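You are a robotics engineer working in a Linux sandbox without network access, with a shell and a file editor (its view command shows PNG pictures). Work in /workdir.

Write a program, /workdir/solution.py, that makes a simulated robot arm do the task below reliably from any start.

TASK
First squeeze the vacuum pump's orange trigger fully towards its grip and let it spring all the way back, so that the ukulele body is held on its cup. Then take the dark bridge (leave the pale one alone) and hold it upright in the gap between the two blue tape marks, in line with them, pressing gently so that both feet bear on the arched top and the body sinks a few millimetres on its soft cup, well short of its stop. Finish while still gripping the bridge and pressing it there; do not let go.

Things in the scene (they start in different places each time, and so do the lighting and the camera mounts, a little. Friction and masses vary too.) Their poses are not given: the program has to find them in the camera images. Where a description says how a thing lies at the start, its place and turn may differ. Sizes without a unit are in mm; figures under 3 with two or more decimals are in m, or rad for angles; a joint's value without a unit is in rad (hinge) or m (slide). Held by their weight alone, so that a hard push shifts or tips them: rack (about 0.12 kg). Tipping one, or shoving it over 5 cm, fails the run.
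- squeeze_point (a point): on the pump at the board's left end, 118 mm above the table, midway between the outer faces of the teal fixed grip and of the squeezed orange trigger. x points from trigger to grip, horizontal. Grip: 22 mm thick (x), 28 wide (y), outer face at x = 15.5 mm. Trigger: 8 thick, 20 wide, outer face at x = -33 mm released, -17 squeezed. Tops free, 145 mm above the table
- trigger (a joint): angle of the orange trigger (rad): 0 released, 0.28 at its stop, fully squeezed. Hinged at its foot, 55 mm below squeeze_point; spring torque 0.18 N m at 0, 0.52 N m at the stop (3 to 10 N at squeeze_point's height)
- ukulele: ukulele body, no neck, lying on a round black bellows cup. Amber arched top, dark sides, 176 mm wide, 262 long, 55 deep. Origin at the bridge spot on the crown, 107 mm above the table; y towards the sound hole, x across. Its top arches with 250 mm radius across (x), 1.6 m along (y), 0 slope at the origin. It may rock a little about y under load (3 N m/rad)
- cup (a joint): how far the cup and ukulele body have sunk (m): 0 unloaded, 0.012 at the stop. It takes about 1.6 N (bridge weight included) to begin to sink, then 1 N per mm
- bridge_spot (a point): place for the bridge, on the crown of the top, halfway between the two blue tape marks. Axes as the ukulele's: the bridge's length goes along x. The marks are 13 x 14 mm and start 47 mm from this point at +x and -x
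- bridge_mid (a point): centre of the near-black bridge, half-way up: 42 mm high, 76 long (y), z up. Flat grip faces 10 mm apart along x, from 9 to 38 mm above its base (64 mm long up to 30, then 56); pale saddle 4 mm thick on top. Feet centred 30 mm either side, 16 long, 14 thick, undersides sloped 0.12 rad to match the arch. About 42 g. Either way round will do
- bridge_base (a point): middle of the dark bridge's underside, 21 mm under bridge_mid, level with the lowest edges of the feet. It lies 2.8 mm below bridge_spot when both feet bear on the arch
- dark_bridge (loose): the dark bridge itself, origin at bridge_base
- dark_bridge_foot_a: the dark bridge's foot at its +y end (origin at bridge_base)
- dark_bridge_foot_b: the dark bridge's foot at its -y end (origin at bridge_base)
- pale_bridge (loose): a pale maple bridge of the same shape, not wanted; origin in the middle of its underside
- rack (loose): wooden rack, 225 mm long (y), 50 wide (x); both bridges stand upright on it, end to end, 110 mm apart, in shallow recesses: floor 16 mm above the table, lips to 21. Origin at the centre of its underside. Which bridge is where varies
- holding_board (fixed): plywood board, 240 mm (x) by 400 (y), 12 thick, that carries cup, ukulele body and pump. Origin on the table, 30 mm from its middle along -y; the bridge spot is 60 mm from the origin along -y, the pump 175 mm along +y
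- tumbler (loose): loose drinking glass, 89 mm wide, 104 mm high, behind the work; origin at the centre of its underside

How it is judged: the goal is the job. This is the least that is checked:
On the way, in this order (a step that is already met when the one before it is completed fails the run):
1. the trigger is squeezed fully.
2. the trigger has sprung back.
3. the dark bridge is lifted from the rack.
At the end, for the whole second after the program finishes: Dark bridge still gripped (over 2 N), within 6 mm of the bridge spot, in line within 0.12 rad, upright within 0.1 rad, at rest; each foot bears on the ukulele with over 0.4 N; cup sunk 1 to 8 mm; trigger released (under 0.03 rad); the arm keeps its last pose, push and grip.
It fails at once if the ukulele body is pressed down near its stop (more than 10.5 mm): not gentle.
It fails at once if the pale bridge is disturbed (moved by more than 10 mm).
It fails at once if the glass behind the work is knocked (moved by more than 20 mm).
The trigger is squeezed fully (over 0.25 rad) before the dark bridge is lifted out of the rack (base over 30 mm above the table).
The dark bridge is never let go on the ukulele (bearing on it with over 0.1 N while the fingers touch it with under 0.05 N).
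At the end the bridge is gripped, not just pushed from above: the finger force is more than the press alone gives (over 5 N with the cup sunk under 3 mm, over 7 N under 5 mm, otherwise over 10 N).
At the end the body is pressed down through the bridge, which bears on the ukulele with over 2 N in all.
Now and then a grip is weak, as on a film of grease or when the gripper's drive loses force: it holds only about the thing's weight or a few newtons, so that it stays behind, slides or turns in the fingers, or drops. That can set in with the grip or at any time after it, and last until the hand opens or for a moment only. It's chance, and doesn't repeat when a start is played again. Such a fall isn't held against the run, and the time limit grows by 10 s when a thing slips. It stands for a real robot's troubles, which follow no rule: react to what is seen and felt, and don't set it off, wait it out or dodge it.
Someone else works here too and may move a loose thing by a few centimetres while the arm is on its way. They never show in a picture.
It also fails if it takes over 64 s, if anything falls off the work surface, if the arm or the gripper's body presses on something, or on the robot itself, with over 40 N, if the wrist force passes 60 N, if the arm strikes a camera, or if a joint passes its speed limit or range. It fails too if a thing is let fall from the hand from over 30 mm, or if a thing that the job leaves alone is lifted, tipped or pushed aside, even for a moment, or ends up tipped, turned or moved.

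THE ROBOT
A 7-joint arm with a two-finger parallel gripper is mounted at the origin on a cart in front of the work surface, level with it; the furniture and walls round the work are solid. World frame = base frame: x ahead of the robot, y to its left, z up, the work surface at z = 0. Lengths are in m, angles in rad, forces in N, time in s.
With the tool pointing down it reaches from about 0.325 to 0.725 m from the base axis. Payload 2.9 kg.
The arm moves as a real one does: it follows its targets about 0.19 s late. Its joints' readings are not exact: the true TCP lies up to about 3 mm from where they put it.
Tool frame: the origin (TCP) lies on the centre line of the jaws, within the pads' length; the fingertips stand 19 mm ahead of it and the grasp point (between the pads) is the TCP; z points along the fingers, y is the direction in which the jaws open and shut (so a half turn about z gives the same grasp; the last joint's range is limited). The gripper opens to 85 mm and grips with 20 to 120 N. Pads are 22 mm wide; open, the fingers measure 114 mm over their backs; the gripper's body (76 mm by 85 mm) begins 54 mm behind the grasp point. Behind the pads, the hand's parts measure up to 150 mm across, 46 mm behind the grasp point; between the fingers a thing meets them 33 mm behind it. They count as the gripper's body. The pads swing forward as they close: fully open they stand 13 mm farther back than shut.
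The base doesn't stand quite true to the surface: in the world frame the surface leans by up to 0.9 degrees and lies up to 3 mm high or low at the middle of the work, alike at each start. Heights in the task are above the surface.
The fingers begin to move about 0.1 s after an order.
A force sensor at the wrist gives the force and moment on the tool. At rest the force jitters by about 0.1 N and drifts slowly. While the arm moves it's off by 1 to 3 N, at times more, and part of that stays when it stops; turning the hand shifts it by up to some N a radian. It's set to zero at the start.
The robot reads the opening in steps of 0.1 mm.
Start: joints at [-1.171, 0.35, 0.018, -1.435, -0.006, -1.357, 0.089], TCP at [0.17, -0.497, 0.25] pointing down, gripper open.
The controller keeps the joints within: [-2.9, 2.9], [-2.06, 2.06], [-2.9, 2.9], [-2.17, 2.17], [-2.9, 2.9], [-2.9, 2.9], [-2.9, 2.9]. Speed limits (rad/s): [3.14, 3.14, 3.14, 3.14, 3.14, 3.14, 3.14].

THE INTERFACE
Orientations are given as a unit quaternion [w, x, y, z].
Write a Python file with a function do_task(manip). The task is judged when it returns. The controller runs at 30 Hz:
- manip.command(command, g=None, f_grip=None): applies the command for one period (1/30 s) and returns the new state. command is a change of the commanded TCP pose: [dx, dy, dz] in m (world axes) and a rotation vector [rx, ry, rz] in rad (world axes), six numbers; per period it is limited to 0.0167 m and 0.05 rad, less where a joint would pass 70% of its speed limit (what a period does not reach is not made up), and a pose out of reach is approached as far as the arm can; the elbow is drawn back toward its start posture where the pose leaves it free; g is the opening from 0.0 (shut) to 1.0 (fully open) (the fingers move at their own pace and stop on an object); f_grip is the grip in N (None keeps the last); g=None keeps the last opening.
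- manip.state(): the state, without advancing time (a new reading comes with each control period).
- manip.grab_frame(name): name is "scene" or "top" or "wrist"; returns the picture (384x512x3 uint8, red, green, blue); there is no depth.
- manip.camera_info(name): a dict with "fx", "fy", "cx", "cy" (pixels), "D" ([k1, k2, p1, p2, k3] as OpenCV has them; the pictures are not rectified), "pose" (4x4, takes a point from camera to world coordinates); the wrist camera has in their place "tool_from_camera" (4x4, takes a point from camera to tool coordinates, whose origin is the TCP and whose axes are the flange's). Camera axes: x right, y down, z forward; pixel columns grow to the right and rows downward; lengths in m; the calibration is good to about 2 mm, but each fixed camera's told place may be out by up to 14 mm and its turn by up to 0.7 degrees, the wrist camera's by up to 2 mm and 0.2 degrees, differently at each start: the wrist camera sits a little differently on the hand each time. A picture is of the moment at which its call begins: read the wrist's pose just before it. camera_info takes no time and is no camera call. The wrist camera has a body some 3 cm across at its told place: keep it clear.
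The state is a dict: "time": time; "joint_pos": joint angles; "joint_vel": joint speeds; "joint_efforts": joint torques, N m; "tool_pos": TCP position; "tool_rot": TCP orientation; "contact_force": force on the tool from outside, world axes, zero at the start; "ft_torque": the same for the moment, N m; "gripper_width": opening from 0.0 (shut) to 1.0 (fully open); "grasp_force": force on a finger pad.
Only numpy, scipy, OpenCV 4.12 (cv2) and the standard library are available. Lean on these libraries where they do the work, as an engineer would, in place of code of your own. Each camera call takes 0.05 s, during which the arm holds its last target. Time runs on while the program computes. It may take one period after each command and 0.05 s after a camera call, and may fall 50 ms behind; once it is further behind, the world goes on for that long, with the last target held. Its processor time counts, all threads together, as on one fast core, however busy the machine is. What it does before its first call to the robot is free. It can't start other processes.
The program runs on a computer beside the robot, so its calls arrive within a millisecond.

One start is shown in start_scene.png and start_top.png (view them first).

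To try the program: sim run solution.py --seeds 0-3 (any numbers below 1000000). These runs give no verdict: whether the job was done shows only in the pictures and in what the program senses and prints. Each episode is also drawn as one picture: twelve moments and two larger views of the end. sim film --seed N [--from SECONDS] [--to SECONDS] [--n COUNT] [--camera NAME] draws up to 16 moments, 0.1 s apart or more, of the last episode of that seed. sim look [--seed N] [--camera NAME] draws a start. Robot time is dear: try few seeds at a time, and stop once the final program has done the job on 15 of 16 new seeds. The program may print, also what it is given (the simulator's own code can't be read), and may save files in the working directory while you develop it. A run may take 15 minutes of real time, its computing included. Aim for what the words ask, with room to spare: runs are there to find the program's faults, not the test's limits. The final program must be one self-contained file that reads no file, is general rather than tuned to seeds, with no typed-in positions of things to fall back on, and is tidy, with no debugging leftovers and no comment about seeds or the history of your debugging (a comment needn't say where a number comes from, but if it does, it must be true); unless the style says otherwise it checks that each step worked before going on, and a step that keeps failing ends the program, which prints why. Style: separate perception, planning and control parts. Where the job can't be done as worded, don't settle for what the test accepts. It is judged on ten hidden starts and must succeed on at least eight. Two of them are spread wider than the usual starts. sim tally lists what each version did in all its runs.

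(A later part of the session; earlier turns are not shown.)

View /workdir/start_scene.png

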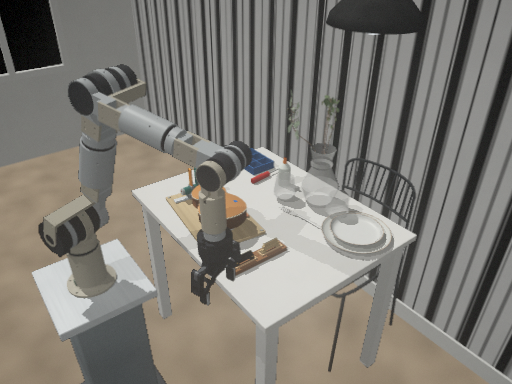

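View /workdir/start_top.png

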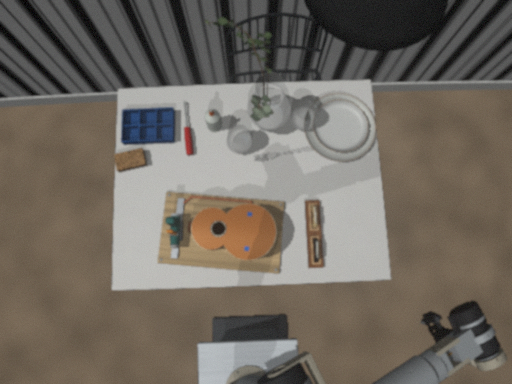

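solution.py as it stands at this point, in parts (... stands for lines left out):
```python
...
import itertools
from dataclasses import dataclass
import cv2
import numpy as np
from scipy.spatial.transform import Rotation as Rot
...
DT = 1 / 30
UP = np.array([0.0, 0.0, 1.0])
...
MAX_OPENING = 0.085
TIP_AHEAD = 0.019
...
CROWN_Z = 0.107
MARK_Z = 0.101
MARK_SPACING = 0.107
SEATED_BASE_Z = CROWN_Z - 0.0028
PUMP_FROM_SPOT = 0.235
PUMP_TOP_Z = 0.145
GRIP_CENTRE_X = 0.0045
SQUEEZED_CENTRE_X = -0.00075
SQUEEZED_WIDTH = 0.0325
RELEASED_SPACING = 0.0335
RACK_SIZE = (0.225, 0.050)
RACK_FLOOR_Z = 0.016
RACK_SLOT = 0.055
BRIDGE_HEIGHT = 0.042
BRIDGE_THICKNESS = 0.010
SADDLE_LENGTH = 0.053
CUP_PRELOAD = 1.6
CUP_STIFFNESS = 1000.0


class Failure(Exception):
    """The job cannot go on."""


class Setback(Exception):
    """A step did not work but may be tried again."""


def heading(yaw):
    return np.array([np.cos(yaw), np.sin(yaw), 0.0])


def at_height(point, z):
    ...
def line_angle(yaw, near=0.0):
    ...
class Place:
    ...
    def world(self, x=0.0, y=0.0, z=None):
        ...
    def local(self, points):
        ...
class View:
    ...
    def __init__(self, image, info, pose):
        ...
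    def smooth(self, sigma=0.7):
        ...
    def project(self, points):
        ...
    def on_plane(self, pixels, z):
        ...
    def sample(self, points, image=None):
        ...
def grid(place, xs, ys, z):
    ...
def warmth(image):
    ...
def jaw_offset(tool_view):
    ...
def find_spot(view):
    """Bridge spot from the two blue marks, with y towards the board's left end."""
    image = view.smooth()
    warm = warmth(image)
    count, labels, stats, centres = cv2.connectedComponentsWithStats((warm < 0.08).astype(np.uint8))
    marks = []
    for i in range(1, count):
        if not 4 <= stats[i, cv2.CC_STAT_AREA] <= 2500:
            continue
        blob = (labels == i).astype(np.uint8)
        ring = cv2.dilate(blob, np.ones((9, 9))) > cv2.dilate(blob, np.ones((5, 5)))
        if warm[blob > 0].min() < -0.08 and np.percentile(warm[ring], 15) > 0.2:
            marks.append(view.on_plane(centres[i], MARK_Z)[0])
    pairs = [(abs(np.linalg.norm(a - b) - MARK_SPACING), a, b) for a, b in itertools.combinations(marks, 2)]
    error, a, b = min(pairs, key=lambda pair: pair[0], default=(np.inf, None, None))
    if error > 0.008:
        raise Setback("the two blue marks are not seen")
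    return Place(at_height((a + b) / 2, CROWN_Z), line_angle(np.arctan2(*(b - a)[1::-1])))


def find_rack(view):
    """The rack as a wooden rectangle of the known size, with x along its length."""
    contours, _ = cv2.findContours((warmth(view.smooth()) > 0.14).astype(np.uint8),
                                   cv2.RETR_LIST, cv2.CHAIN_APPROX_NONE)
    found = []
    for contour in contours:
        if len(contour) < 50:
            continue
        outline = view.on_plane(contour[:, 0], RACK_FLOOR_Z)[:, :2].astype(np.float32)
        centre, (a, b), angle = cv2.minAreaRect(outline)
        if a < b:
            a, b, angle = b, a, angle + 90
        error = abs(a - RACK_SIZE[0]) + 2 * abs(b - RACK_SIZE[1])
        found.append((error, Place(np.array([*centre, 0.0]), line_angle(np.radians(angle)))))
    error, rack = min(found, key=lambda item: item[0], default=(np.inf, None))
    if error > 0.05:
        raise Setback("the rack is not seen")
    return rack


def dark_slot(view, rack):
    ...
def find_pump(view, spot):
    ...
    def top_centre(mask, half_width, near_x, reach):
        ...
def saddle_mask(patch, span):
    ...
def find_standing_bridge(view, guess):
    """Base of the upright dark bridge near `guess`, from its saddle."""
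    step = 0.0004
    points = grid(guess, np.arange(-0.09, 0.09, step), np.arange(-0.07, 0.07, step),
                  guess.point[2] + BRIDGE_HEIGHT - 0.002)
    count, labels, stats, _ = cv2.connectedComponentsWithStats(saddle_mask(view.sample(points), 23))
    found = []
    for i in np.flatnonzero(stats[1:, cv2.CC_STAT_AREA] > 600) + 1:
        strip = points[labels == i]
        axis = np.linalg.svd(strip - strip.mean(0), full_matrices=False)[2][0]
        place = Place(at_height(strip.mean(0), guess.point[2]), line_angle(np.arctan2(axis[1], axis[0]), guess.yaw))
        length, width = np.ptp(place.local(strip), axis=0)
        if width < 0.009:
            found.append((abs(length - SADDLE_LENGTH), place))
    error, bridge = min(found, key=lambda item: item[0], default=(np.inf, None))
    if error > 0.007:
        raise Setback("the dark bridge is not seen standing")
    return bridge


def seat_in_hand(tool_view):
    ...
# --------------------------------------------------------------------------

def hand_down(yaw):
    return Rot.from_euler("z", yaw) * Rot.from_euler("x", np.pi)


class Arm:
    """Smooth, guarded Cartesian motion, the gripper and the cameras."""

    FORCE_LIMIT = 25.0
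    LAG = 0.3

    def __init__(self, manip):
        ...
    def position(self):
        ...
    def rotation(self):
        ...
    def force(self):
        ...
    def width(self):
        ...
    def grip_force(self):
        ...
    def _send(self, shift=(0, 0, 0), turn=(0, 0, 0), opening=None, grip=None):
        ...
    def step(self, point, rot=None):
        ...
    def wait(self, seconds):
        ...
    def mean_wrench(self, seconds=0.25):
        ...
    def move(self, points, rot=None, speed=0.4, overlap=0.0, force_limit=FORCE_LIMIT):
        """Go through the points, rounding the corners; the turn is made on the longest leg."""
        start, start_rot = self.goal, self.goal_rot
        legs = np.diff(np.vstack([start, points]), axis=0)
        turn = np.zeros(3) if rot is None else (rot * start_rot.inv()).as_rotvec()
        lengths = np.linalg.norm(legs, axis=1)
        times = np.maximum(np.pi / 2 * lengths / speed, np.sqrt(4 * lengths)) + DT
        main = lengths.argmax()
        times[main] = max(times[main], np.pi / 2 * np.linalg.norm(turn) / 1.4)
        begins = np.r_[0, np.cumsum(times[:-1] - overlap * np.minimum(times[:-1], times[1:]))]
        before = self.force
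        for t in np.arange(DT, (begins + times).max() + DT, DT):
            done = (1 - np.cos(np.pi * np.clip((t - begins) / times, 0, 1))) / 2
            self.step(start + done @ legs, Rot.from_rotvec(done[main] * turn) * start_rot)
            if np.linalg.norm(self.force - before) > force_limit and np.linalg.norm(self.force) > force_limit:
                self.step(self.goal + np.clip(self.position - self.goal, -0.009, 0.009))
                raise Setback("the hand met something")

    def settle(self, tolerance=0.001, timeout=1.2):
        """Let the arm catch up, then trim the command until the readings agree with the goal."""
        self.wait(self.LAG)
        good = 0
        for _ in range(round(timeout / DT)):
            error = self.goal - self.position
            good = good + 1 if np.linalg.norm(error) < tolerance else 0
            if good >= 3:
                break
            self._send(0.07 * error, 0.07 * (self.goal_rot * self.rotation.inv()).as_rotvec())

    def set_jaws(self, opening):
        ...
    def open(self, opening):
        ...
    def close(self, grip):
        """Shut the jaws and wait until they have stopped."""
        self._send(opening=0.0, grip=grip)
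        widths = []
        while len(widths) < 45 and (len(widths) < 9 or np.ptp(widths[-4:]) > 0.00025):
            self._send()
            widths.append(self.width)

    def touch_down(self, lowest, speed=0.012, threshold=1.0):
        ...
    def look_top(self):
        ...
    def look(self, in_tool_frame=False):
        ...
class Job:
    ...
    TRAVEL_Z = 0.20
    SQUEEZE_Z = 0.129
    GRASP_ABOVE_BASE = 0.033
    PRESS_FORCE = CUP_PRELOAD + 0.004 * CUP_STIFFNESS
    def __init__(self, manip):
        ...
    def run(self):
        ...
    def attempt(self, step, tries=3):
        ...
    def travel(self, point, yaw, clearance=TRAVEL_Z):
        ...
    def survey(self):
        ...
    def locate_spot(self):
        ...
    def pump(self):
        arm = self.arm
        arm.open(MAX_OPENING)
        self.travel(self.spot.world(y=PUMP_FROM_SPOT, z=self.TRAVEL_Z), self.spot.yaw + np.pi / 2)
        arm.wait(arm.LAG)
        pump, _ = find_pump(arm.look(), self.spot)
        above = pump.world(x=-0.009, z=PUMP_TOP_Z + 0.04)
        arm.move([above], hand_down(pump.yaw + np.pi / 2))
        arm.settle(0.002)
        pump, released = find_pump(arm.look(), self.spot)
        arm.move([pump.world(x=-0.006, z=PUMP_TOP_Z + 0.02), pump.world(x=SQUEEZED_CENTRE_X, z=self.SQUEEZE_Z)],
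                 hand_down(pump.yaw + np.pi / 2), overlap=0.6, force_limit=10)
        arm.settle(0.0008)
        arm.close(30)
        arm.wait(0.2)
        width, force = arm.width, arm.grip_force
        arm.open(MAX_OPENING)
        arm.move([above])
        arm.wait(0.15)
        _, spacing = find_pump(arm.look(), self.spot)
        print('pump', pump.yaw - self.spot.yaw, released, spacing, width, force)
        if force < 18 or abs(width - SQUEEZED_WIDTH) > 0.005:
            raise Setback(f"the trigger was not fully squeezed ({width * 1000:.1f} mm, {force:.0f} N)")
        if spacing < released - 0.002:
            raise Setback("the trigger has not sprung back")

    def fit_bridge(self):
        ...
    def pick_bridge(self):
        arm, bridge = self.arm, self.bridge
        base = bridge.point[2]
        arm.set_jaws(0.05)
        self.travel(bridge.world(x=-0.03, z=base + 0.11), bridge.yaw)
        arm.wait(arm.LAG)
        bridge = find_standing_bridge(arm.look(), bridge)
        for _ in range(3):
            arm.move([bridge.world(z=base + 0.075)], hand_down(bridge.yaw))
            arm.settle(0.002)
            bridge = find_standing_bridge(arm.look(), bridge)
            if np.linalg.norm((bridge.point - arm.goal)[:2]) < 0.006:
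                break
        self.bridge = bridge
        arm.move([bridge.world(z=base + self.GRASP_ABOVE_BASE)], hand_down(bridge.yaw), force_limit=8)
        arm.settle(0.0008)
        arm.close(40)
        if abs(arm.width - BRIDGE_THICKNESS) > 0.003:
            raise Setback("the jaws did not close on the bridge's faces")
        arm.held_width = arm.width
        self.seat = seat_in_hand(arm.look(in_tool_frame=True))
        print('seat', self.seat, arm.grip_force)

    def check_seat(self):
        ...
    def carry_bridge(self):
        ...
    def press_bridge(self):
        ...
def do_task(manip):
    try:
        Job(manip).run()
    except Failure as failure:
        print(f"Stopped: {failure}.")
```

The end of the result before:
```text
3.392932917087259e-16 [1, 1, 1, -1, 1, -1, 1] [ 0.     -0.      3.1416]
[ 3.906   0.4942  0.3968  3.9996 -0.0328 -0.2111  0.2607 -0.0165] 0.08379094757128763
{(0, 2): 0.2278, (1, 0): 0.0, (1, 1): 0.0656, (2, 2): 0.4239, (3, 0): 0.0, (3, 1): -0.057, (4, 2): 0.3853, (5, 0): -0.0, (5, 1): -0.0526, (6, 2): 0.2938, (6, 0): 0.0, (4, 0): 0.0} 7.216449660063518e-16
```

```bash
cd /workdir; python3 - <<'E'
import pickle,glob,numpy as np,sys
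sys.path.insert(0,'/workdir')
import solution as S
from solution import *
np.set_printoptions(precision=3,suppress=True,linewidth=200)
def wv(fr):
    n,im,info,st=fr; T=np.eye(4);T[:3,:3]=Rot.from_quat(st['tool_rot'],scalar_first=True).as_matrix();T[:3,3]=st['tool_pos']; return View(im,info,T@info['tool_from_camera'])
for f in sorted(glob.glob('/workdir/dev/rec/a_*')):
    fr,log=pickle.load(open(f,'rb')); n,im,info,st=fr[0]; v=View(im,info,info['pose']); s=find_spot(v); r=find_rack(v); b=dark_slot(v,r)
    o=[]
    for x in fr[6:]:
        if x[3]['gripper_width']<.3 or x[0]=='top': continue
        v=wv(x); b=find_standing_bridge(v,b)
        pts=grid(b,np.arange(-.04,.04,.0002),np.arange(-.01,.01,.0002),.056); m=saddle_mask(v.sample(pts),45)[:,40:60]
        o.append((round(x[3]['time'],1),b.point[:2]*1e3,round((m.mean(1)>.5).sum()*.2,1)))
    print(f[-10:],o)
    L=[x for x in log if x['time']>fr[-2][3]['time']]
    if len(L)>60:
        W=np.array([np.r_[x['contact_force'],x['ft_torque']] for x in L]); c=np.flatnonzero(W[:,2]-W[:8,2].mean()>1)[0]
        ax=heading(s.yaw+np.pi/2); M=lambda w:(w[3:]+np.cross(.185*UP,w[:3]))@ax
        print('     M: still zero %.3f  late zero %.3f'%(M(W[-12:].mean(0)-W[:8].mean(0)),M(W[-12:].mean(0)-W[c-10:c-2].mean(0))),W[c-10:c-2].mean(0)-W[:8].mean(0),c)
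E
```

```text
a_1442.pkl [(13.2, array([ 464.123, -190.358]), np.float64(53.6)), (14.2, array([ 465.128, -190.848]), np.float64(53.4))]
     M: still zero -0.058  late zero -0.058 [ 0.078  0.255 -0.055  0.001 -0.001 -0.001] 43
_34411.pkl [(13.6, array([ 429.22, -277.37]), np.float64(54.4)), (14.8, array([ 430.343, -277.642]), np.float64(54.0))]
     M: still zero 0.073  late zero 0.030 [ 0.237  0.008  0.26  -0.001 -0.001 -0.003] 49
_35321.pkl [(14.4, array([ 441.42 , -386.408]), np.float64(54.8)), (15.6, array([ 441.935, -386.937]), np.float64(55.4))]
     M: still zero -0.018  late zero -0.065 [ 0.264 -0.074  0.094  0.004 -0.005  0.003] 41
a_4667.pkl [(13.4, array([ 627.758, -246.926]), np.float64(54.8)), (14.3, array([ 627.194, -247.091]), np.float64(55.8))]
     M: still zero -0.004  late zero -0.054 [ 0.209 -0.146 -0.132 -0.     0.007 -0.001] 46
_53709.pkl [(13.2, array([ 460.466, -261.187]), np.float64(54.6)), (14.3, array([ 460.755, -261.424]), np.float64(55.0))]
     M: still zero -0.011  late zero -0.003 [-0.006 -0.211  0.069  0.003  0.    -0.001] 45
_55374.pkl [(13.9, array([ 395.093, -194.931]), np.float64(52.8)), (14.8, array([ 392.822, -193.6  ]), np.float64(54.4))]
_55516.pkl [(13.5, array([ 457.736, -294.56 ]), np.float64(54.6)), (14.4, array([ 457.495, -294.699]), np.float64(55.2))]
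     M: still zero 0.021  late zero 0.022 [ 0.047  0.018  0.499  0.001 -0.009 -0.001] 48
_66722.pkl [(13.2, array([ 508.127, -283.044]), np.float64(55.6)), (14.2, array([ 508.218, -283.022]), np.float64(55.2))]
_69869.pkl [(13.0, array([ 610.033, -185.616]), np.float64(55.6)), (13.8, array([ 610.551, -185.55 ]), np.float64(55.4))]
     M: still zero 0.008  late zero 0.019 [-0.111 -0.222 -0.264 -0.001  0.001  0.001] 52
a_8305.pkl [(14.0, array([ 542.281, -296.156]), np.float64(55.0)), (15.2, array([ 542.351, -296.644]), np.float64(56.0))]
     M: still zero -0.028  late zero -0.052 [ 0.158  0.009  0.16  -0.005 -0.005  0.002] 51
_93087.pkl [(14.5, array([ 522.114, -342.564]), np.float64(54.6)), (15.4, array([ 522.426, -342.438]), np.float64(54.8))]
     M: still zero 0.016  late zero -0.003 [ 0.101 -0.265  0.094  0.004  0.009  0.   ] 41
_98070.pkl [(13.6, array([ 473.69 , -336.608]), np.float64(54.6)), (14.5, array([ 474.064, -336.997]), np.float64(55.0))]
```

```bash
cd /workdir; cp solution.py dev/v1.py; cat > solution.py <<'E'
"""Work the vacuum pump, then hold the dark bridge pressed on the ukulele between the marks.

Perception turns pictures into places, Control moves and senses, Planning chooses and checks the steps.
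Units: m, rad, N, s.
"""
import itertools
from dataclasses import dataclass

import cv2
import numpy as np
from scipy.optimize import minimize
from scipy.spatial.transform import Rotation as Rot

cv2.setNumThreads(1)

DT = 1 / 30
UP = np.array([0.0, 0.0, 1.0])

# The hand
MAX_OPENING = 0.085
TIP_AHEAD = 0.019
WRIST_BEHIND = 0.294

# The ukulele and its board; x and y count from the bridge spot
CROWN_Z = 0.107
ARCH_RADII = np.array([0.25, 1.6])
BOUTS = ((0.0, 0.088), (0.108, 0.066))  # centre y and radius of the body's two rounds
MARK_Z = 0.101
MARK_SPACING = 0.107
CUP_PRELOAD = 1.6
CUP_STIFFNESS = 1000.0
ROCK_STIFFNESS = 3.0
BOARD_Y = 0.09
BOARD_SIZE = (0.24, 0.40)
BOARD_Z = 0.012
PUMP_Y = 0.235

# The pump; x counts from the squeeze point
PUMP_TOP_Z = 0.145
GRIP_X = 0.0045
TRIGGER_X = -0.029
SQUEEZED_MIDDLE_X = -0.00075
SQUEEZED_WIDTH = 0.0325

# The rack and the bridge; the bridge's x is its length
RACK_SIZE = (0.225, 0.050)
RACK_FLOOR_Z = 0.016
RACK_LIP_Z = 0.021
RACK_SLOT = 0.055
BRIDGE_HEIGHT = 0.042
BRIDGE_THICKNESS = 0.010
BODY_LENGTH = 0.064
FOOT_THICKNESS = 0.014
FOOT_DROP = 0.0028
SADDLE_LENGTH = 0.054
DARK_PARTS = (  # boxes, as ranges in x, y and z
    ((-0.038, -0.022), (-0.007, 0.007), (0.0, 0.009)),
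    ((0.022, 0.038), (-0.007, 0.007), (0.0, 0.009)),
    ((-0.032, 0.032), (-0.005, 0.005), (0.009, 0.030)),
    ((-0.028, 0.028), (-0.005, 0.005), (0.030, 0.038)),
)


class Setback(Exception):
    """A step did not work but may be tried again."""


class Failure(Exception):
    """The job cannot go on."""


def heading(yaw):
    return np.array([np.cos(yaw), np.sin(yaw), 0.0])


def bearing(vector):
    return np.arctan2(vector[1], vector[0])


def at_height(point, z):
    return np.array([point[0], point[1], z])


def line_angle(yaw, near=0.0):
    """Of a line's two directions, the one closest to `near`."""
    return near + (yaw - near + np.pi / 2) % np.pi - np.pi / 2


@dataclass
class Place:
    """A point with a horizontal direction, its x."""
    point: np.ndarray
    yaw: float

    def world(self, x=0.0, y=0.0, z=None):
        p = self.point + x * heading(self.yaw) + y * heading(self.yaw + np.pi / 2)
        return p if z is None else at_height(p, z)

    def local(self, points):
        return (points - self.point) @ np.array([heading(self.yaw), heading(self.yaw + np.pi / 2)]).T

    def grid(self, xs, ys, z):
        """Level grid of points: rows follow x, columns y."""
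        return (at_height(self.point, z) + np.multiply.outer(xs, heading(self.yaw))[:, None]
                + np.multiply.outer(ys, heading(self.yaw + np.pi / 2))[None])


@dataclass
class Bridge(Place):
    """The dark bridge's base. Standing, x is its length; lying, x points from feet to saddle."""
    lying: bool = False


# ======================================================================================
# Perception
# ======================================================================================

class View:
    """An RGB picture, lightly smoothed, with its camera's model and pose."""

    def __init__(self, image, info, pose):
        self.image = cv2.GaussianBlur(image.astype(np.float32), (0, 0), 0.7)
        self.pose = np.array(pose, float)
        self.K = np.array([[info["fx"], 0, info["cx"]], [0, info["fy"], info["cy"]], [0, 0, 1.0]])
        self.D = np.array(info["D"], float)

    def project(self, points):
        cam = (np.asarray(points, float) - self.pose[:3, 3]) @ self.pose[:3, :3]
        n = cam[..., :2] / cam[..., 2:]
        r2 = np.minimum((n ** 2).sum(-1, keepdims=True), 1.5)
        k1, k2, _, _, k3 = self.D
        return n * (1 + r2 * (k1 + r2 * (k2 + r2 * k3))) * np.diag(self.K)[:2] + self.K[:2, 2]

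    def on_plane(self, pixels, z):
        n = cv2.undistortPoints(np.asarray(pixels, float).reshape(-1, 1, 2), self.K, self.D).reshape(-1, 2)
        rays = np.c_[n, np.ones(len(n))] @ self.pose[:3, :3].T
        return self.pose[:3, 3] + rays * ((z - self.pose[2, 3]) / rays[:, 2:])

    def sample(self, points):
        pixels = self.project(points).astype(np.float32)
        return cv2.remap(self.image, pixels, None, cv2.INTER_LINEAR)


def warmth(image):
    """Red against blue, little affected by shade: wood is positive, the tape negative."""
    return (image[..., 0] - image[..., 2]) / (image[..., 0] + image[..., 2] + 20)


def camera_side_error(tool_view):
    """Error in y of the wrist camera's told place, from the inner faces of the open pads."""
    ys = np.arange(0.034, 0.051, 0.0001)
    faces = []
    for side in (-1, 1):
        points = [[[x, side * y, x + 0.013] for y in ys] for x in (-0.007, -0.008, -0.009, -0.010)]
        profile = np.log(tool_view.sample(points).max(-1).mean(0) + 10)
        faces.append(ys[3 + np.argmax(profile[:-6] - profile[6:])])
    error = (faces[1] - faces[0]) / 2
    return error if abs(sum(faces) - MAX_OPENING) < 0.003 and abs(error) < 0.003 else 0.0


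def find_spot(view):
    """The bridge spot from the two blue marks, with y towards the board's left end."""
    warm = warmth(view.image)
    count, labels, stats, centres = cv2.connectedComponentsWithStats((warm < 0.08).astype(np.uint8))
    marks = []
    for i in range(1, count):
        if not 3 <= stats[i, cv2.CC_STAT_AREA] <= 2500:
            continue
        blob = (labels == i).astype(np.uint8)
        ring = cv2.dilate(blob, np.ones((9, 9))) > cv2.dilate(blob, np.ones((5, 5)))
        if warm[blob > 0].min() < -0.03 and np.percentile(warm[ring], 15) > 0.18:
            marks.append(view.on_plane(centres[i], MARK_Z)[0])
    pairs = [(abs(np.linalg.norm(a - b) - MARK_SPACING), a, b) for a, b in itertools.combinations(marks, 2)]
    error, a, b = min(pairs, key=lambda pair: pair[0], default=(np.inf, None, None))
    if error > 0.008:
        raise Setback("the two blue marks are not seen")
    return Place(at_height((a + b) / 2, CROWN_Z), line_angle(bearing(b - a)))


def find_rack(view):
    """The rack as a wooden rectangle of the known size, with x along its length."""
    found = []
    for level in (0.14, 0.2, 0.26):
        contours, _ = cv2.findContours((warmth(view.image) > level).astype(np.uint8),
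                                       cv2.RETR_LIST, cv2.CHAIN_APPROX_NONE)
        for contour in contours:
            if len(contour) < 50:
                continue
            outline = view.on_plane(contour[:, 0], RACK_FLOOR_Z)[:, :2].astype(np.float32)
            centre, (length, width), angle = cv2.minAreaRect(outline)
            if length < width:
                length, width, angle = width, length, angle + 90
            error = abs(length - RACK_SIZE[0]) + 2 * abs(width - RACK_SIZE[1])
            found.append((error, Place(np.array([*centre, 0.0]), line_angle(np.radians(angle)))))
    error, rack = min(found, key=lambda item: item[0], default=(np.inf, None))
    if error > 0.05:
        raise Setback("the rack is not seen")
    return rack


def sort_bridges(view, rack):
    """Rough places of the dark and of the pale bridge in the rack's two recesses."""
    slots = [Bridge(rack.world(x=x, z=RACK_FLOOR_Z), rack.yaw) for x in (-RACK_SLOT, RACK_SLOT)]
    xs, ys = np.linspace(-0.03, 0.03, 13), np.linspace(-0.006, 0.006, 5)
    return sorted(slots, key=lambda s: view.sample(s.grid(xs, ys, RACK_FLOOR_Z + 0.02))[..., 0].mean())


def is_bare_table(view, points, rack):
    """Which points have plain table all round them, judged against the table beside the rack."""
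    beside = rack.grid(np.linspace(-0.1, 0.1, 9), np.array([-0.05, 0.05]), 0.0)
    ring = np.array([r * heading(a) for r in (0.02, 0.05) for a in np.arange(8) * np.pi / 4])
    return view.sample(points[:, None] + ring)[..., 2].min(1) > 0.7 * np.median(view.sample(beside)[..., 2])


def find_pump(view, spot):
    """The squeeze point, from the tops of grip and trigger, and the distance between those tops."""
    hue, saturation, value = cv2.split(cv2.cvtColor(view.image.astype(np.uint8), cv2.COLOR_RGB2HSV))
    rail = Place(spot.world(y=PUMP_Y), spot.yaw)

    def top_centre(mask, half_width, near_x, reach):
        # The camera looks in from beyond the pump, so a handle's top is its end nearest the ukulele.
        mask = cv2.morphologyEx(mask.astype(np.uint8), cv2.MORPH_OPEN, np.ones((3, 3)))
        count, labels, stats, _ = cv2.connectedComponentsWithStats(mask)
        best = np.empty((0, 2))
        for i in np.flatnonzero(stats[1:, cv2.CC_STAT_AREA] > 60) + 1:
            xy = rail.local(view.on_plane(np.argwhere(labels == i)[:, ::-1], PUMP_TOP_Z - 0.002))
            end = xy[:, 1].min()
            if end > -0.035:
                top = (xy[:, 1] < min(end + 1.5 * half_width, 0.015)) & (abs(xy[:, 0] - near_x) < reach)
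                best = max(best, xy[top], key=len)
        if len(best) < 60:
            raise Setback("the pump's grip and trigger are not both seen")
        return rail.world(np.percentile(best[:, 0], [3, 97]).mean(), np.percentile(best[:, 1], 1) + half_width)

    grip = top_centre((hue > 70) & (hue < 100) & (saturation > 90) & (value > 18), 0.014, 0.0, 0.12)
    trigger = top_centre((hue > 8) & (hue < 26) & (saturation > 215) & (value > 45), 0.010,
                         rail.local(grip)[0] + TRIGGER_X - GRIP_X, 0.03)
    yaw = bearing(grip - trigger)
    return Place(grip - GRIP_X * heading(yaw), yaw), np.linalg.norm(grip - trigger)


def saddle_mask(patch, span):
    """Pale grey ridges that run down the patch and have something much darker on both sides."""
    blue = patch[..., 2]
    flanks = cv2.morphologyEx(blue, cv2.MORPH_OPEN, np.ones((1, span)))
    return ((blue > 2.2 * flanks + 15) & (blue > 0.65 * patch[..., 0])).astype(np.uint8)


def find_standing_bridge(view, guess):
    """The upright dark bridge near `guess`, from its saddle."""
    step = 0.0004
    saddle_z = guess.point[2] + BRIDGE_HEIGHT - 0.002
    points = guess.grid(np.arange(-0.09, 0.09, step), np.arange(-0.07, 0.07, step), saddle_z)
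    _, labels, stats, _ = cv2.connectedComponentsWithStats(saddle_mask(view.sample(points), 23))
    found = []
    for i in np.flatnonzero(stats[1:, cv2.CC_STAT_AREA] > 600) + 1:
        strip = points[labels == i]
        centre = strip.mean(0)
        place = Place(centre, line_angle(bearing(np.linalg.svd(strip - centre, full_matrices=False)[2][0]), guess.yaw))
        length, width = np.ptp(place.local(strip), axis=0)
        if width < 0.009:
            found.append((length, place))
    length, saddle = min(found, key=lambda item: abs(item[0] - SADDLE_LENGTH), default=(0.0, None))
    if abs(length - SADDLE_LENGTH) > 0.007:
        raise Setback("the dark bridge is not seen standing")
    # A saddle that looks clearly too long or short is nearer or farther than supposed.
    scale = SADDLE_LENGTH / length if abs(length - SADDLE_LENGTH) > 0.0035 else 1.0
    centre = view.pose[:3, 3] + scale * (saddle.point - view.pose[:3, 3])
    return Bridge(centre - (BRIDGE_HEIGHT - 0.002) * UP, saddle.yaw)


def saddle_tip(tool_view):
    """Apparent tool x and y of the saddle's front end between the jaws; None if it is not there."""
    step = 0.0002
    xs, ys = np.arange(0.05, -0.02, -step), np.arange(-0.010, 0.010, step)
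    patch = tool_view.sample(Place(np.zeros(3), 0.0).grid(xs, ys, -0.005))
    _, _, stats, centres = cv2.connectedComponentsWithStats(saddle_mask(patch, 41))
    ridges = [(s[cv2.CC_STAT_AREA], xs[s[cv2.CC_STAT_TOP]], ys[int(c[0])]) for s, c in zip(stats[1:], centres[1:])
              if abs(ys[int(c[0])]) < 0.004 and s[cv2.CC_STAT_HEIGHT] * step > 0.02]
    return np.array(max(ridges)[1:]) if ridges else None


def bridge_corners(bridge):
    """World corners of the bridge's dark boxes."""
    corners = np.array([list(itertools.product(*part)) for part in DARK_PARTS])
    if bridge.lying:
        corners = corners[..., [2, 0, 1]] + FOOT_THICKNESS / 2 * UP
    return bridge.point + corners @ Rot.from_euler("z", bridge.yaw).as_matrix().T


def outline_match(view, dark, bridge):
    """Overlap, 0 to 1, of the bridge's outline with the dark pixels in and round it."""
    boxes = view.project(bridge_corners(bridge))
    low = np.maximum(boxes.min((0, 1)).astype(int) - 8, 0)
    high = boxes.max((0, 1)).astype(int) + 9
    window = dark[low[1]:max(high[1], 0), low[0]:max(high[0], 0)]
    if window.size == 0:
        return 0.0
    drawn = np.zeros(window.shape, np.uint8)
    for box in boxes:
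        cv2.fillConvexPoly(drawn, cv2.convexHull(np.round((box - low) * 16).astype(np.int32)), 1, shift=4)
    near = cv2.dilate(drawn, np.ones((13, 13)))
    return float((window * drawn).sum() / (np.maximum(window * near, drawn).sum() + 1))


def find_loose_bridge(view, layout):
    """The dark bridge wherever it is in the picture, standing or lying, by fitting its outline."""
    dark = np.clip((70 - view.image[..., 0]) / 20, 0, 1) * np.clip((80 - view.image.max(-1)) / 20, 0, 1)
    blobs = cv2.morphologyEx((dark > 0.5).astype(np.uint8), cv2.MORPH_CLOSE, np.ones((9, 9)))
    blobs = cv2.morphologyEx(blobs, cv2.MORPH_OPEN, np.ones((5, 5)))
    _, labels, stats, centres = cv2.connectedComponentsWithStats(blobs)
    guesses = []
    for i in np.flatnonzero(stats[1:, cv2.CC_STAT_AREA] > 300) + 1:
        floor = layout.floor_on_ray(view.pose[:3, 3], view.on_plane(centres[i], 0.0)[0])
        for lying in (False, True):
            points = view.on_plane(np.argwhere(labels == i)[:, ::-1], floor + (0.01 if lying else 0.02))
            centre = points.mean(0)
            _, spread, axes = np.linalg.svd(points - centre, full_matrices=False)
            if not 0.012 < spread[0] / np.sqrt(len(points)) < 0.035:
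                continue
            for turn in np.arange(8) * np.pi / 4 if lying else (-0.2, 0.0, 0.2):
                yaw = bearing(axes[0]) + turn
                guesses.append(Bridge(at_height(centre, floor) - lying * 0.02 * heading(yaw), yaw, lying))

    def refine(guess):
        def shifted(v):
            return Bridge(guess.world(0.004 * v[0], 0.004 * v[1]), guess.yaw + 0.15 * v[2], guess.lying)
        fit = minimize(lambda v: -outline_match(view, dark, shifted(v)), np.zeros(3), method="Nelder-Mead",
                       options={"initial_simplex": np.r_[np.zeros((1, 3)), np.eye(3)], "xatol": 0.05, "fatol": 0.002})
        return -fit.fun, shifted(fit.x)

    guesses.sort(key=lambda guess: -outline_match(view, dark, guess))
    score, bridge = max(map(refine, guesses[:6]), key=lambda item: item[0], default=(0.0, None))
    print('loose', score, bridge)
    if score < 0.55:
        raise Setback("the dark bridge is not seen")
    return bridge


# ======================================================================================
# Control
# ======================================================================================

def hand_rotation(yaw, lean=0.0):
    """The hand pointing down with its x along `yaw`, its wrist leaning that way by `lean`."""
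    return Rot.from_euler("ZYX", [yaw, lean, np.pi])


class Arm:
    """Smooth, guarded Cartesian motion, the gripper and the cameras."""

    LAG = 0.3
    SPEED = 0.4
    TURN_SPEED = 1.4
    TRIM_GAIN = 0.07

    def __init__(self, manip):
        self.manip = manip
        self.state = manip.state()
        self.goal = self.position
        self.angles = np.array([bearing(self.rotation.as_matrix()[:, 0]), 0.0])  # yaw and lean
        self.held_width = None
        self.camera_error = 0.0

    @property
    def position(self):
        return np.array(self.state["tool_pos"])

    @property
    def rotation(self):
        return Rot.from_quat(self.state["tool_rot"], scalar_first=True)

    @property
    def force(self):
        return np.array(self.state["contact_force"])

    @property
    def width(self):
        return self.state["gripper_width"] * MAX_OPENING

    @property
    def grip_force(self):
        return self.state["grasp_force"]

    def _send(self, shift=(0, 0, 0), turn=(0, 0, 0), opening=None, grip=None):
        g = None if opening is None else opening / MAX_OPENING
        self.state = self.manip.command(np.r_[shift, turn], g, grip)
        if self.held_width is not None and self.width < self.held_width - 0.0035:
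            self.held_width = None
            raise Setback("the bridge has slipped out of the fingers")

    def step(self, point, angles=None, trim=False):
        """One period towards a new goal; `trim` also works off the sideways tracking error."""
        angles = self.angles if angles is None else angles
        shift = point - self.goal + trim * self.TRIM_GAIN * at_height(self.goal - self.position, 0.0)
        turn = (hand_rotation(*angles) * hand_rotation(*self.angles).inv()).as_rotvec()
        self.goal, self.angles = np.array(point), np.array(angles)
        self._send(shift, turn)

    def wait(self, seconds):
        for _ in range(round(seconds / DT)):
            self._send()

    def mean_wrench(self, seconds=0.25):
        readings = []
        for _ in range(round(seconds / DT)):
            self._send()
            readings.append(np.r_[self.force, self.state["ft_torque"]])
        return np.mean(readings, axis=0)

    def move(self, points, yaw=None, lean=0.0, force_limit=20.0, turn_on=0):
        """Go through the points with rounded corners, turning on leg `turn_on`; back off from any contact."""
        start, start_angles = self.goal, self.angles
        legs = np.diff(np.vstack([start, points]), axis=0)
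        turn = np.zeros(2) if yaw is None else np.array([yaw, lean]) - start_angles
        lengths = np.linalg.norm(legs, axis=1)
        times = np.maximum(np.pi / 2 * lengths / self.SPEED, np.sqrt(4 * lengths)) + DT
        times[turn_on] = max(times[turn_on], np.pi / 2 * np.linalg.norm(turn) / self.TURN_SPEED)
        begins = np.r_[0, np.cumsum(times[:-1] - 0.35 * np.minimum(times[:-1], times[1:]))]
        before, trail = self.force, [self.position]
        for t in np.arange(DT, (begins + times).max() + DT, DT):
            done = (1 - np.cos(np.pi * np.clip((t - begins) / times, 0, 1))) / 2
            self.step(start + done @ legs, start_angles + done[turn_on] * turn)
            trail = trail[-3:] + [self.position]
            if min(np.linalg.norm(self.force - before), np.linalg.norm(self.force)) > force_limit:
                while np.linalg.norm(trail[0] - self.goal) > 1e-6:
                    self.step(self.goal + np.clip(trail[0] - self.goal, -0.009, 0.009))
                raise Setback("the hand met something")

    def settle(self, tolerance=0.001, timeout=1.2):
        """Let the arm catch up, then trim the command until the readings agree with the goal."""
        self.wait(self.LAG)
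        good = 0
        for _ in range(round(timeout / DT)):
            error = self.goal - self.position
            turn = (hand_rotation(*self.angles) * self.rotation.inv()).as_rotvec()
            good = good + 1 if np.linalg.norm(error) < tolerance and np.linalg.norm(turn) < 0.015 else 0
            if good >= 3:
                break
            self._send(self.TRIM_GAIN * error, self.TRIM_GAIN * turn)

    def touch_down(self, lowest, speed=0.012):
        """Creep down until something bears; returns the wrench from before the contact."""
        zero = self.mean_wrench()
        hits = 0
        while hits < 2:
            if self.goal[2] < lowest:
                raise Setback("there was no contact where it was expected")
            self.step(self.goal - speed * DT * UP, trim=True)
            hits = hits + 1 if self.force[2] - zero[2] > 1.2 else 0
        return zero

    def rest_on_surface(self, lowest, gap=0.0):
        """Creep down to a hard surface and stay `gap` above it."""
        self.touch_down(lowest, speed=0.015)
        self.step(at_height(self.goal, self.position[2] + gap))
        self.wait(self.LAG)

    def yield_sideways(self, zero, limit=5.0):
        """Give way along the jaws until they load both sides of a fixed thing alike."""
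        axis = heading(self.angles[0] + np.pi / 2)
        for _ in range(round(1.5 / DT)):
            load = (self.force - zero) @ axis
            if abs(load) < limit:
                return True
            self.step(self.goal + np.sign(load) * 0.004 * DT * axis)
        return False

    def set_jaws(self, opening):
        self.held_width = None
        self._send(opening=opening)

    def set_grip(self, grip):
        self._send(grip=grip)

    def open(self, opening):
        self.set_jaws(opening)
        for _ in range(round(1.2 / DT)):
            if abs(self.width - opening) < 0.002:
                return
            self._send()

    def close(self, grip):
        """Shut the jaws and wait until they have stopped."""
        self._send(opening=0.0, grip=grip)
        widths = []
        while len(widths) < 45 and (len(widths) < 9 or np.ptp(widths[-4:]) > 0.00025):
            self._send()
            widths.append(self.width)

    def look_from_top(self):
        info = self.manip.camera_info("top")
        return View(self.manip.grab_frame("top"), info, info["pose"])

    def look(self, in_tool_frame=False):
        info = self.manip.camera_info("wrist")
        pose = np.array(info["tool_from_camera"], float)
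        pose[1, 3] -= self.camera_error
        if not in_tool_frame:
            self.state = self.manip.state()
            tool = np.eye(4)
            tool[:3, :3], tool[:3, 3] = self.rotation.as_matrix(), self.position
            pose = tool @ pose
        return View(self.manip.grab_frame("wrist"), info, pose)


# ======================================================================================
# Planning
# ======================================================================================

class Layout:
    """What stands where on the table, and where the hand has room."""

    def __init__(self, overview):
        self.overview = overview
        self.spot = find_spot(overview)
        self.rack = find_rack(overview)
        self.dark, self.pale = sort_bridges(overview, self.rack)

    def shift_rack(self, dark):
        """Carry the rack and the pale bridge along with a better place of the dark bridge in it."""
        def moved(place):
            return Place(dark.world(*self.dark.local(place.point), z=place.point[2]), dark.yaw)
        self.rack, self.pale, self.dark = moved(self.rack), moved(self.pale), dark

    def floor(self, points, margin=0.0):
        """Height of what a thing would rest on at the points, all outlines grown by `margin`."""
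        xy = self.spot.local(points)
        z = BOARD_Z * self._within(xy - (0, BOARD_Y), BOARD_SIZE, margin)
        z = np.where(self._within(self.rack.local(points), RACK_SIZE, margin), RACK_FLOOR_Z, z)
        for y, radius in BOUTS:
            top = CROWN_Z - (xy ** 2 / (2 * ARCH_RADII)).sum(-1)
            z = np.where(np.linalg.norm(xy - (0, y), axis=-1) < radius + margin, top, z)
        return z

    def floor_on_ray(self, eye, table_point):
        """Height at which a line of sight first meets the table or something on it."""
        ray = table_point + np.outer(np.linspace(CROWN_Z, 0.0, 108) / eye[2], eye - table_point)
        floor = self.floor(ray)
        return floor[np.argmax(ray[:, 2] <= floor + 1e-6)]

    def obstacles(self, points, margin):
        """Like `floor`, with pump and pale bridge; all behind the work counts as tall."""
        z = self.floor(points, margin)
        z = np.where(self._within(self.pale.local(points), (0.076, FOOT_THICKNESS), margin),
                     RACK_FLOOR_Z + BRIDGE_HEIGHT, z)
        z = np.where(self._within(self.spot.local(points) - (0, PUMP_Y), (BOARD_SIZE[0], 0.04), margin), PUMP_TOP_Z, z)
        back = max(self.spot.world(x=BOARD_SIZE[0] / 2)[0], self.rack.world(x=RACK_SIZE[0] / 2)[0])
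        return np.where(points[..., 0] > back + 0.03 - margin, 1.0, z)

    @staticmethod
    def _within(xy, size, margin):
        return (abs(xy) < np.array(size) / 2 + margin).all(-1)

    def has_room(self, tcps, yaw, lean, opening, margin):
        """For each TCP place, whether the hand, its camera and the wrist stay clear of things."""
        sections = (  # z, x range and half width of slices through the hand
            (0.0, (-0.011, 0.011), opening / 2 + 0.015), (-0.046, (-0.02, 0.02), opening / 2 + 0.033),
            (-0.054, (-0.038, 0.038), 0.043), (-0.11, (-0.038, 0.09), 0.043),
            (-0.17, (-0.05, 0.05), 0.05), (-0.24, (-0.06, 0.06), 0.06))
        hull = [(x, y, z) for z, xs, half in sections for x in np.linspace(*xs, 3) for y in np.linspace(-half, half, 5)]
        points = tcps[:, None] + hand_rotation(yaw, lean).apply(hull)
        return (points[..., 2] > self.obstacles(points, margin) + 0.004).all(1)

    def free_place(self, near, yaws, lean, opening):
        """The bare piece of table closest to `near` where the hand can work with this lean."""
        steps = np.arange(-0.7, 0.7, 0.02)
        points = Place(np.zeros(3), 0.0).grid(steps[steps > 0.3], steps, 0.0).reshape(-1, 3)
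        points = points[abs(np.linalg.norm(points, axis=1) - 0.54) < 0.12]
        points = points[is_bare_table(self.overview, points, self.rack) & (self.obstacles(points, 0.045) == 0)]
        outward = points / np.linalg.norm(points, axis=1, keepdims=True)
        for margin in (0.03, 0.012):
            options = []
            for yaw in yaws:
                wrist = points + WRIST_BEHIND * np.sin(lean) * heading(yaw)
                usable = (self.has_room(points + 0.018 * UP, yaw, lean, opening, margin)
                          & (abs(np.linalg.norm(wrist, axis=1) - 0.56) < 0.14)
                          & (outward @ heading(yaw) > -0.6)  # the last joint stays within its range
                          & (np.sign(lean) * outward @ heading(yaw) > -0.4))  # the wrist stays bent
                options += [(np.linalg.norm((p - near)[:2]), Place(p, yaw)) for p in points[usable]]
            if options:
                return min(options, key=lambda option: option[0])[1]
        raise Failure("there is no free place on the table to put the bridge")


class Job:
    """The steps of the job, each of them checked, and the way back from a slip."""

    TRAVEL_Z = 0.20
    SQUEEZE_Z = 0.128
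    SQUEEZE_FORCE = 30.0
    GRIP_FORCE = 40.0
    LEAST_GRIP = 12.0
    GRASP_HEIGHT = 0.033  # of the TCP above the bridge's base
    WORK_OPENING = 0.05
    PRESS_DEPTH = 0.004
    SENSOR_TO_FEET = 0.185
    LEAN = np.pi / 4

    def __init__(self, manip):
        self.arm = Arm(manip)
        self.layout = None
        self.bridge = None  # where the dark bridge was last known to rest
        self.seat = None  # where its saddle showed when it was gripped

    def run(self):
        self.attempt(self.survey)
        self.attempt(self.locate_spot)
        self.attempt(self.work_pump)
        self.attempt(self.fit_bridge, tries=5, recover=self.regain_bridge)

    def attempt(self, step, tries=3, recover=None):
        name = step.__name__.replace("_", " ")
        for number in range(tries):
            try:
                if number and recover:
                    recover()
                return step()
            except Setback as setback:
                reason = setback
                print(f"{self.arm.state['time']:.1f} s, {name}: {reason}")
        raise Failure(f"{name} failed {tries} times, the last because {reason}")

    def travel(self, point, yaw, lean=0.0, below_tcp=TIP_AHEAD):
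        """Up, across and down, high enough for what hangs `below_tcp` to clear all on the way."""
        arm = self.arm
        way = np.linspace(arm.goal, point, 40)
        tallest = np.minimum(self.layout.obstacles(way, 0.06), PUMP_TOP_Z).max()
        z = max(tallest + below_tcp + 0.02, point[2], arm.goal[2])
        arm.move([at_height(arm.goal, z), at_height(point, z), point], yaw, lean, turn_on=1)

    # ---- the ukulele and the pump

    def survey(self):
        self.layout = Layout(self.arm.look_from_top())
        self.bridge = self.layout.dark

    def locate_spot(self):
        arm, spot = self.arm, self.layout.spot
        arm.move([spot.world(x=-0.02, z=self.TRAVEL_Z)], spot.yaw)
        arm.settle(0.002)
        arm.camera_error += camera_side_error(arm.look(in_tool_frame=True))
        self.layout.spot = find_spot(arm.look())

    def work_pump(self):
        arm, spot = self.arm, self.layout.spot
        arm.open(MAX_OPENING)
        arm.move([at_height(arm.goal, self.TRAVEL_Z), spot.world(y=PUMP_Y, z=self.TRAVEL_Z)],
                 spot.yaw + np.pi / 2, turn_on=1)
        arm.wait(arm.LAG)
        pump, _ = find_pump(arm.look(), spot)
        above = pump.world(x=-0.009, z=PUMP_TOP_Z + 0.04)
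        arm.move([above], pump.yaw + np.pi / 2)
        arm.settle(0.002)
        pump, released = find_pump(arm.look(), spot)
        arm.move([pump.world(x=-0.004, z=PUMP_TOP_Z + 0.02), pump.world(x=SQUEEZED_MIDDLE_X, z=self.SQUEEZE_Z)],
                 pump.yaw + np.pi / 2, force_limit=10)
        arm.settle(0.0008)
        zero = arm.force
        arm.close(self.SQUEEZE_FORCE)
        even = arm.yield_sideways(zero)
        arm.wait(0.2)
        width, force = arm.width, arm.grip_force
        arm.open(MAX_OPENING)
        arm.move([above])
        arm.wait(0.15)
        print('pump', released, width, force, even)
        # The spring gives way to about 10 N, so jaws that stall with twice that have met the stop.
        if not even or force < 20 or abs(width - SQUEEZED_WIDTH) > 0.005:
            raise Setback(f"the trigger was not fully squeezed ({width * 1000:.1f} mm, {force:.0f} N)")
        if find_pump(arm.look(), spot)[1] < released - 0.002:
            raise Setback("the trigger has not sprung back")

    # ---- the bridge

    def fit_bridge(self):
        self.pick_bridge()
        self.carry_bridge()
        self.press_bridge()

    def pick_bridge(self):
        arm, bridge = self.arm, self.bridge
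        in_rack = bridge is self.layout.dark
        bridge = Bridge(bridge.point, line_angle(bridge.yaw, bearing(bridge.point) / 2))
        arm.set_jaws(self.WORK_OPENING)
        self.travel(bridge.world(x=-0.03, z=bridge.point[2] + 0.11), bridge.yaw)
        arm.wait(arm.LAG)
        bridge = find_standing_bridge(arm.look(), bridge)
        for _ in range(4):
            arm.move([bridge.world(z=bridge.point[2] + 0.075)], bridge.yaw)
            arm.settle(0.002)
            bridge = find_standing_bridge(arm.look(), bridge)
            if np.linalg.norm((bridge.point - arm.goal)[:2]) < 0.006:
                break
        else:
            raise Setback("the dark bridge keeps moving")
        self.bridge = bridge
        if in_rack:
            self.layout.shift_rack(bridge)
        arm.move([bridge.world(z=bridge.point[2] + self.GRASP_HEIGHT)], bridge.yaw, force_limit=8)
        arm.settle(0.0008)
        tip = saddle_tip(arm.look(in_tool_frame=True))
        print('pick', bridge, tip)
        if tip is None or abs(tip[0] - SADDLE_LENGTH / 2) > 0.004 or abs(tip[1]) > 0.0025:
            raise Setback("the dark bridge is not centred between the jaws")
        arm.close(self.GRIP_FORCE)
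        self.seat = saddle_tip(arm.look(in_tool_frame=True))
        if self.seat is None or abs(arm.width - BRIDGE_THICKNESS) > 0.003:
            arm.open(self.WORK_OPENING)
            raise Setback("the jaws did not close on the bridge's faces")
        arm.held_width = arm.width

    def check_grip(self, least=LEAST_GRIP):
        arm = self.arm
        tip = saddle_tip(arm.look(in_tool_frame=True))
        print('seat', arm.state['time'], tip, arm.grip_force)
        if tip is None or abs(tip[0] - self.seat[0]) > 0.0013:
            raise Setback("the bridge has shifted in the fingers")
        if arm.grip_force < least:
            arm.set_grip(2 * self.GRIP_FORCE)
            arm.wait(0.2)
            print('boost', arm.grip_force)
            if arm.grip_force < least:
                raise Setback(f"the grip is weak ({arm.grip_force:.0f} N)")

    def carry_bridge(self):
        arm, spot = self.arm, self.layout.spot
        arm.move([arm.goal + 0.012 * UP])
        arm.wait(0.2)
        self.check_grip(least=0.7 * self.GRIP_FORCE)
        self.travel(spot.world(z=CROWN_Z - FOOT_DROP + self.GRASP_HEIGHT + 0.008), spot.yaw,
                    below_tcp=self.GRASP_HEIGHT)
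        arm.settle(0.0015)
        self.check_grip()

    def press_bridge(self):
        """Press to the force that sinks the cup by PRESS_DEPTH, and roll until both feet share it."""
        arm, spot = self.arm, self.layout.spot
        target = CUP_PRELOAD + self.PRESS_DEPTH * CUP_STIFFNESS
        zero = arm.touch_down(arm.goal[2] - 0.022)
        contact = arm.position[2]
        for _ in range(4):
            self.press_to(zero[2] + target, lowest=contact - self.PRESS_DEPTH - 0.0025)
            load = arm.mean_wrench(0.4) - zero
            moment = (load[3:] + np.cross(self.SENSOR_TO_FEET * UP, load[:3])) @ heading(spot.yaw + np.pi / 2)
            print('press', contact, contact - arm.position[2], load, moment, spot.local(arm.position))
            if abs(moment) < 0.07 and abs(load[2] - target) < 0.8:
                break
            roll = 0.7 * moment / ROCK_STIFFNESS
            if abs(arm.angles[1] + roll) > 0.07:
                raise Setback("the bridge bears on one foot")
            arm.move([arm.goal + roll * self.GRASP_HEIGHT * heading(spot.yaw)], spot.yaw, arm.angles[1] + roll)
            arm.wait(arm.LAG)
        else:
            raise Setback("the press does not settle evenly on both feet")
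        self.check_grip()
        sunk = contact - arm.position[2]
        if sunk < 0.0015 or np.linalg.norm(spot.local(arm.position)) > 0.004:
            raise Setback("the bridge is not pressed down at the spot")
        print(f"Done: pressing with {load[2]:.1f} N, sunk {sunk * 1000:.1f} mm, gripping with {arm.grip_force:.0f} N.")

    def press_to(self, force, lowest):
        arm = self.arm
        steady = 0
        for _ in range(round(3 / DT)):
            error = force - arm.force[2]
            steady = steady + 1 if abs(error) < 0.5 else 0
            if steady >= 6:
                return
            if arm.position[2] < lowest:
                raise Setback("the bridge gives way in the fingers")
            arm.step(arm.goal - np.clip(0.0018 * error, -0.006, 0.006) * DT * UP)

    # ---- recovery

    def regain_bridge(self):
        """Leave the bridge standing free at a known place, ready for a new grip."""
        arm = self.arm
        if arm.held_width is not None:
            try:
                return self.park_bridge()
            except Setback as setback:
                print(f"{arm.state['time']:.1f} s, park bridge: {setback}")
                if arm.held_width is not None:
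                    raise
        arm.open(MAX_OPENING)
        self.bridge = self.search_bridge()
        if self.bridge.lying:
            self.stand_bridge_up()

    def park_bridge(self):
        """Put the held bridge back where it stood if it is still there, else on the bare table."""
        arm, place = self.arm, self.bridge
        on_ukulele = place.point[2] > CROWN_Z / 2
        if on_ukulele or np.linalg.norm((arm.goal - place.point)[:2]) > 0.003:
            arm.move([arm.goal + 0.025 * UP], arm.angles[0])
            place = self.layout.free_place(arm.goal, [arm.angles[0]], 0.0, self.WORK_OPENING)
            self.travel(place.world(z=self.GRASP_HEIGHT + 0.025), place.yaw, below_tcp=self.GRASP_HEIGHT + 0.015)
            self.bridge = Bridge(place.point, place.yaw)
        arm.wait(arm.LAG)
        arm.rest_on_surface(place.point[2] + 0.005)
        arm.open(self.WORK_OPENING)

    def search_bridge(self):
        """Look down on where the bridge was lost, then on where it came from and was going."""
        arm, layout = self.arm, self.layout
        for point in (arm.position, self.bridge.point, layout.spot.point):
            yaw = bearing(point)
            self.travel(at_height(point, self.TRAVEL_Z + 0.05) - 0.03 * heading(yaw), yaw)
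            arm.wait(arm.LAG)
            try:
                return find_loose_bridge(arm.look(), layout)
            except Setback:
                continue
        raise Failure("the dark bridge is nowhere to be seen")

    def stand_bridge_up(self):
        """Take the lying bridge by its ends to free table, then turn it up in a leaning grip."""
        arm, layout = self.arm, self.layout
        yaws = np.radians(np.arange(-135, 136, 15))
        side = self.take_lying_bridge()
        first = layout.free_place(arm.goal, yaws, side * self.LEAN, MAX_OPENING)
        second = layout.free_place(first.point, yaws, -side * self.LEAN, MAX_OPENING)

        self.travel(first.world(z=0.024), first.yaw, below_tcp=0.03)
        arm.settle(0.002)
        arm.rest_on_surface(0.0)
        self.bridge = Bridge(first.point, first.yaw)
        arm.open(MAX_OPENING - 0.006)

        # Leaning, only the pads' lowest corners reach the bridge; they come forward as they close.
        arm.move([arm.goal + 0.012 * UP, first.world(x=side * 0.002, z=0.028)], first.yaw, side * self.LEAN, turn_on=1)
        arm.settle()
        arm.rest_on_surface(0.002, gap=0.004)
        self.grip_ends()

        arm.move([arm.goal + 0.04 * UP])
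        self.travel(second.world(z=0.04), second.yaw, -side * (self.LEAN + 0.05), below_tcp=0.09)
        arm.settle(0.002)
        arm.rest_on_surface(0.01)
        self.bridge = Bridge(second.world(x=side * 0.011), second.yaw + np.pi / 2)
        arm.open(MAX_OPENING)
        arm.move([arm.goal + 0.07 * UP, at_height(arm.goal, 0.13)], second.yaw, turn_on=1)

    def take_lying_bridge(self):
        """Grip its ends from straight above; returns 1 if its saddle is then to the hand's front, else -1."""
        arm, layout, bridge = self.arm, self.layout, self.bridge
        floor = bridge.point[2]
        middle = bridge.world(x=0.024, z=floor + 0.014)
        nearest = line_angle(bridge.yaw, bearing(middle))
        yaws = [yaw for yaw in (nearest, nearest - np.pi, nearest + np.pi) if abs(yaw - bearing(middle)) < 2.3
                and layout.has_room(middle[None] + 0.012 * UP, yaw, 0.0, MAX_OPENING, 0.0)[0]]
        if not yaws:
            raise Failure("the dark bridge lies where the hand has no room")
        self.travel(at_height(middle, floor + 0.11) - 0.03 * heading(yaws[0]), yaws[0])
        arm.wait(arm.LAG)
        self.bridge = bridge = find_loose_bridge(arm.look(), layout)
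        if not bridge.lying:
            raise Setback("the dark bridge is not lying after all")
        yaw = line_angle(bridge.yaw, yaws[0])
        arm.move([bridge.world(x=0.024, z=floor + 0.06), bridge.world(x=0.024, z=floor + 0.026)], yaw, force_limit=8)
        arm.settle()
        arm.rest_on_surface(floor - 0.015, gap=0.008)
        self.grip_ends()
        return round(np.cos(yaw - bridge.yaw))

    def grip_ends(self):
        arm = self.arm
        arm.close(self.GRIP_FORCE)
        print('ends', arm.state['time'], arm.width, arm.grip_force, arm.position)
        if abs(arm.width - BODY_LENGTH) > 0.014:
            raise Setback("the jaws did not close on the bridge's ends")
        arm.held_width = arm.width


def do_task(manip):
    try:
        Job(manip).run()
    except Failure as failure:
        print(f"Stopped: {failure}.")
E
cat > dev/t9.py <<'E'
import pickle,glob,numpy as np,sys,time
sys.path.insert(0,'/workdir')
from solution import *
np.set_printoptions(precision=3,suppress=True,linewidth=200)
for f in sorted(glob.glob('/workdir/dev/rec/a_*')):
    fr,log=pickle.load(open(f,'rb')); n,im,info,st=fr[0]; L=Layout(View(im,info,info['pose']))
    o=[]; t=time.time()
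    for lean,yaws,op in((0,[L.spot.yaw],.05),(.785,np.radians(np.arange(-135,136,15)),.085),(-.785,np.radians(np.arange(-135,136,15)),.085)):
        try: p=L.free_place(L.spot.point,yaws,lean,op); o.append(f'{p.point[:2]} {np.degrees(p.yaw):.0f}')
        except Failure: o.append('NONE')
    print(f[-10:],L.spot.point[:2],L.rack.point[:2],o,round(time.time()-t,2))
E
python3 dev/t9.py
```

```text
a_1442.pkl [0.565 0.069] [ 0.506 -0.183] ['[0.4 0.2] -75', '[0.4 0.2] 90', '[0.4 0.2] -90'] 0.14
_34411.pkl [0.527 0.089] [ 0.487 -0.296] ['[ 0.46 -0.08] 3', '[ 0.52 -0.08] -120', '[ 0.52 -0.08] 60'] 0.14
_35321.pkl [0.473 0.01 ] [ 0.481 -0.379] ['[ 0.48 -0.18] -16', '[ 0.48 -0.18] -120', '[ 0.48 -0.18] 60'] 0.12
a_4667.pkl [0.559 0.116] [ 0.589 -0.255] ['[0.4  0.18] -8', '[ 0.52 -0.04] -105', '[ 0.52 -0.04] 75'] 0.17
_53709.pkl [ 0.581 -0.023] [ 0.514 -0.254] ['[ 0.42 -0.08] 10', '[ 0.42 -0.16] -120', '[ 0.42 -0.16] 60'] 0.11
_55374.pkl [0.569 0.112] [ 0.442 -0.21 ] ['[ 0.54 -0.12] -46', '[ 0.42 -0.1 ] -120', '[ 0.56 -0.12] 60'] 0.08
_55516.pkl [0.542 0.054] [ 0.519 -0.303] ['[ 0.5  -0.12] -9', '[ 0.52 -0.1 ] -120', '[ 0.52 -0.1 ] 60'] 0.14
_66722.pkl [0.552 0.046] [ 0.45  -0.272] ['[ 0.48 -0.12] -8', '[ 0.56 -0.12] -120', '[ 0.56 -0.12] 60'] 0.15
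_69869.pkl [0.596 0.084] [ 0.556 -0.182] ['[0.4  0.14] -71', '[0.4  0.16] 30', '[0.42 0.2 ] -90'] 0.15
a_8305.pkl [0.518 0.104] [ 0.491 -0.307] ['[ 0.44 -0.06] -4', '[ 0.52 -0.06] -120', '[ 0.52 -0.06] 60'] 0.14
_93087.pkl [ 0.586 -0.039] [ 0.486 -0.316] ['[ 0.42 -0.08] 9', '[ 0.58 -0.2 ] -105', '[ 0.58 -0.2 ] 75'] 0.12
_98070.pkl [0.562 0.022] [ 0.523 -0.352] ['[ 0.48 -0.14] -12', '[ 0.56 -0.14] -120', '[ 0.56 -0.14] 60'] 0.16
```

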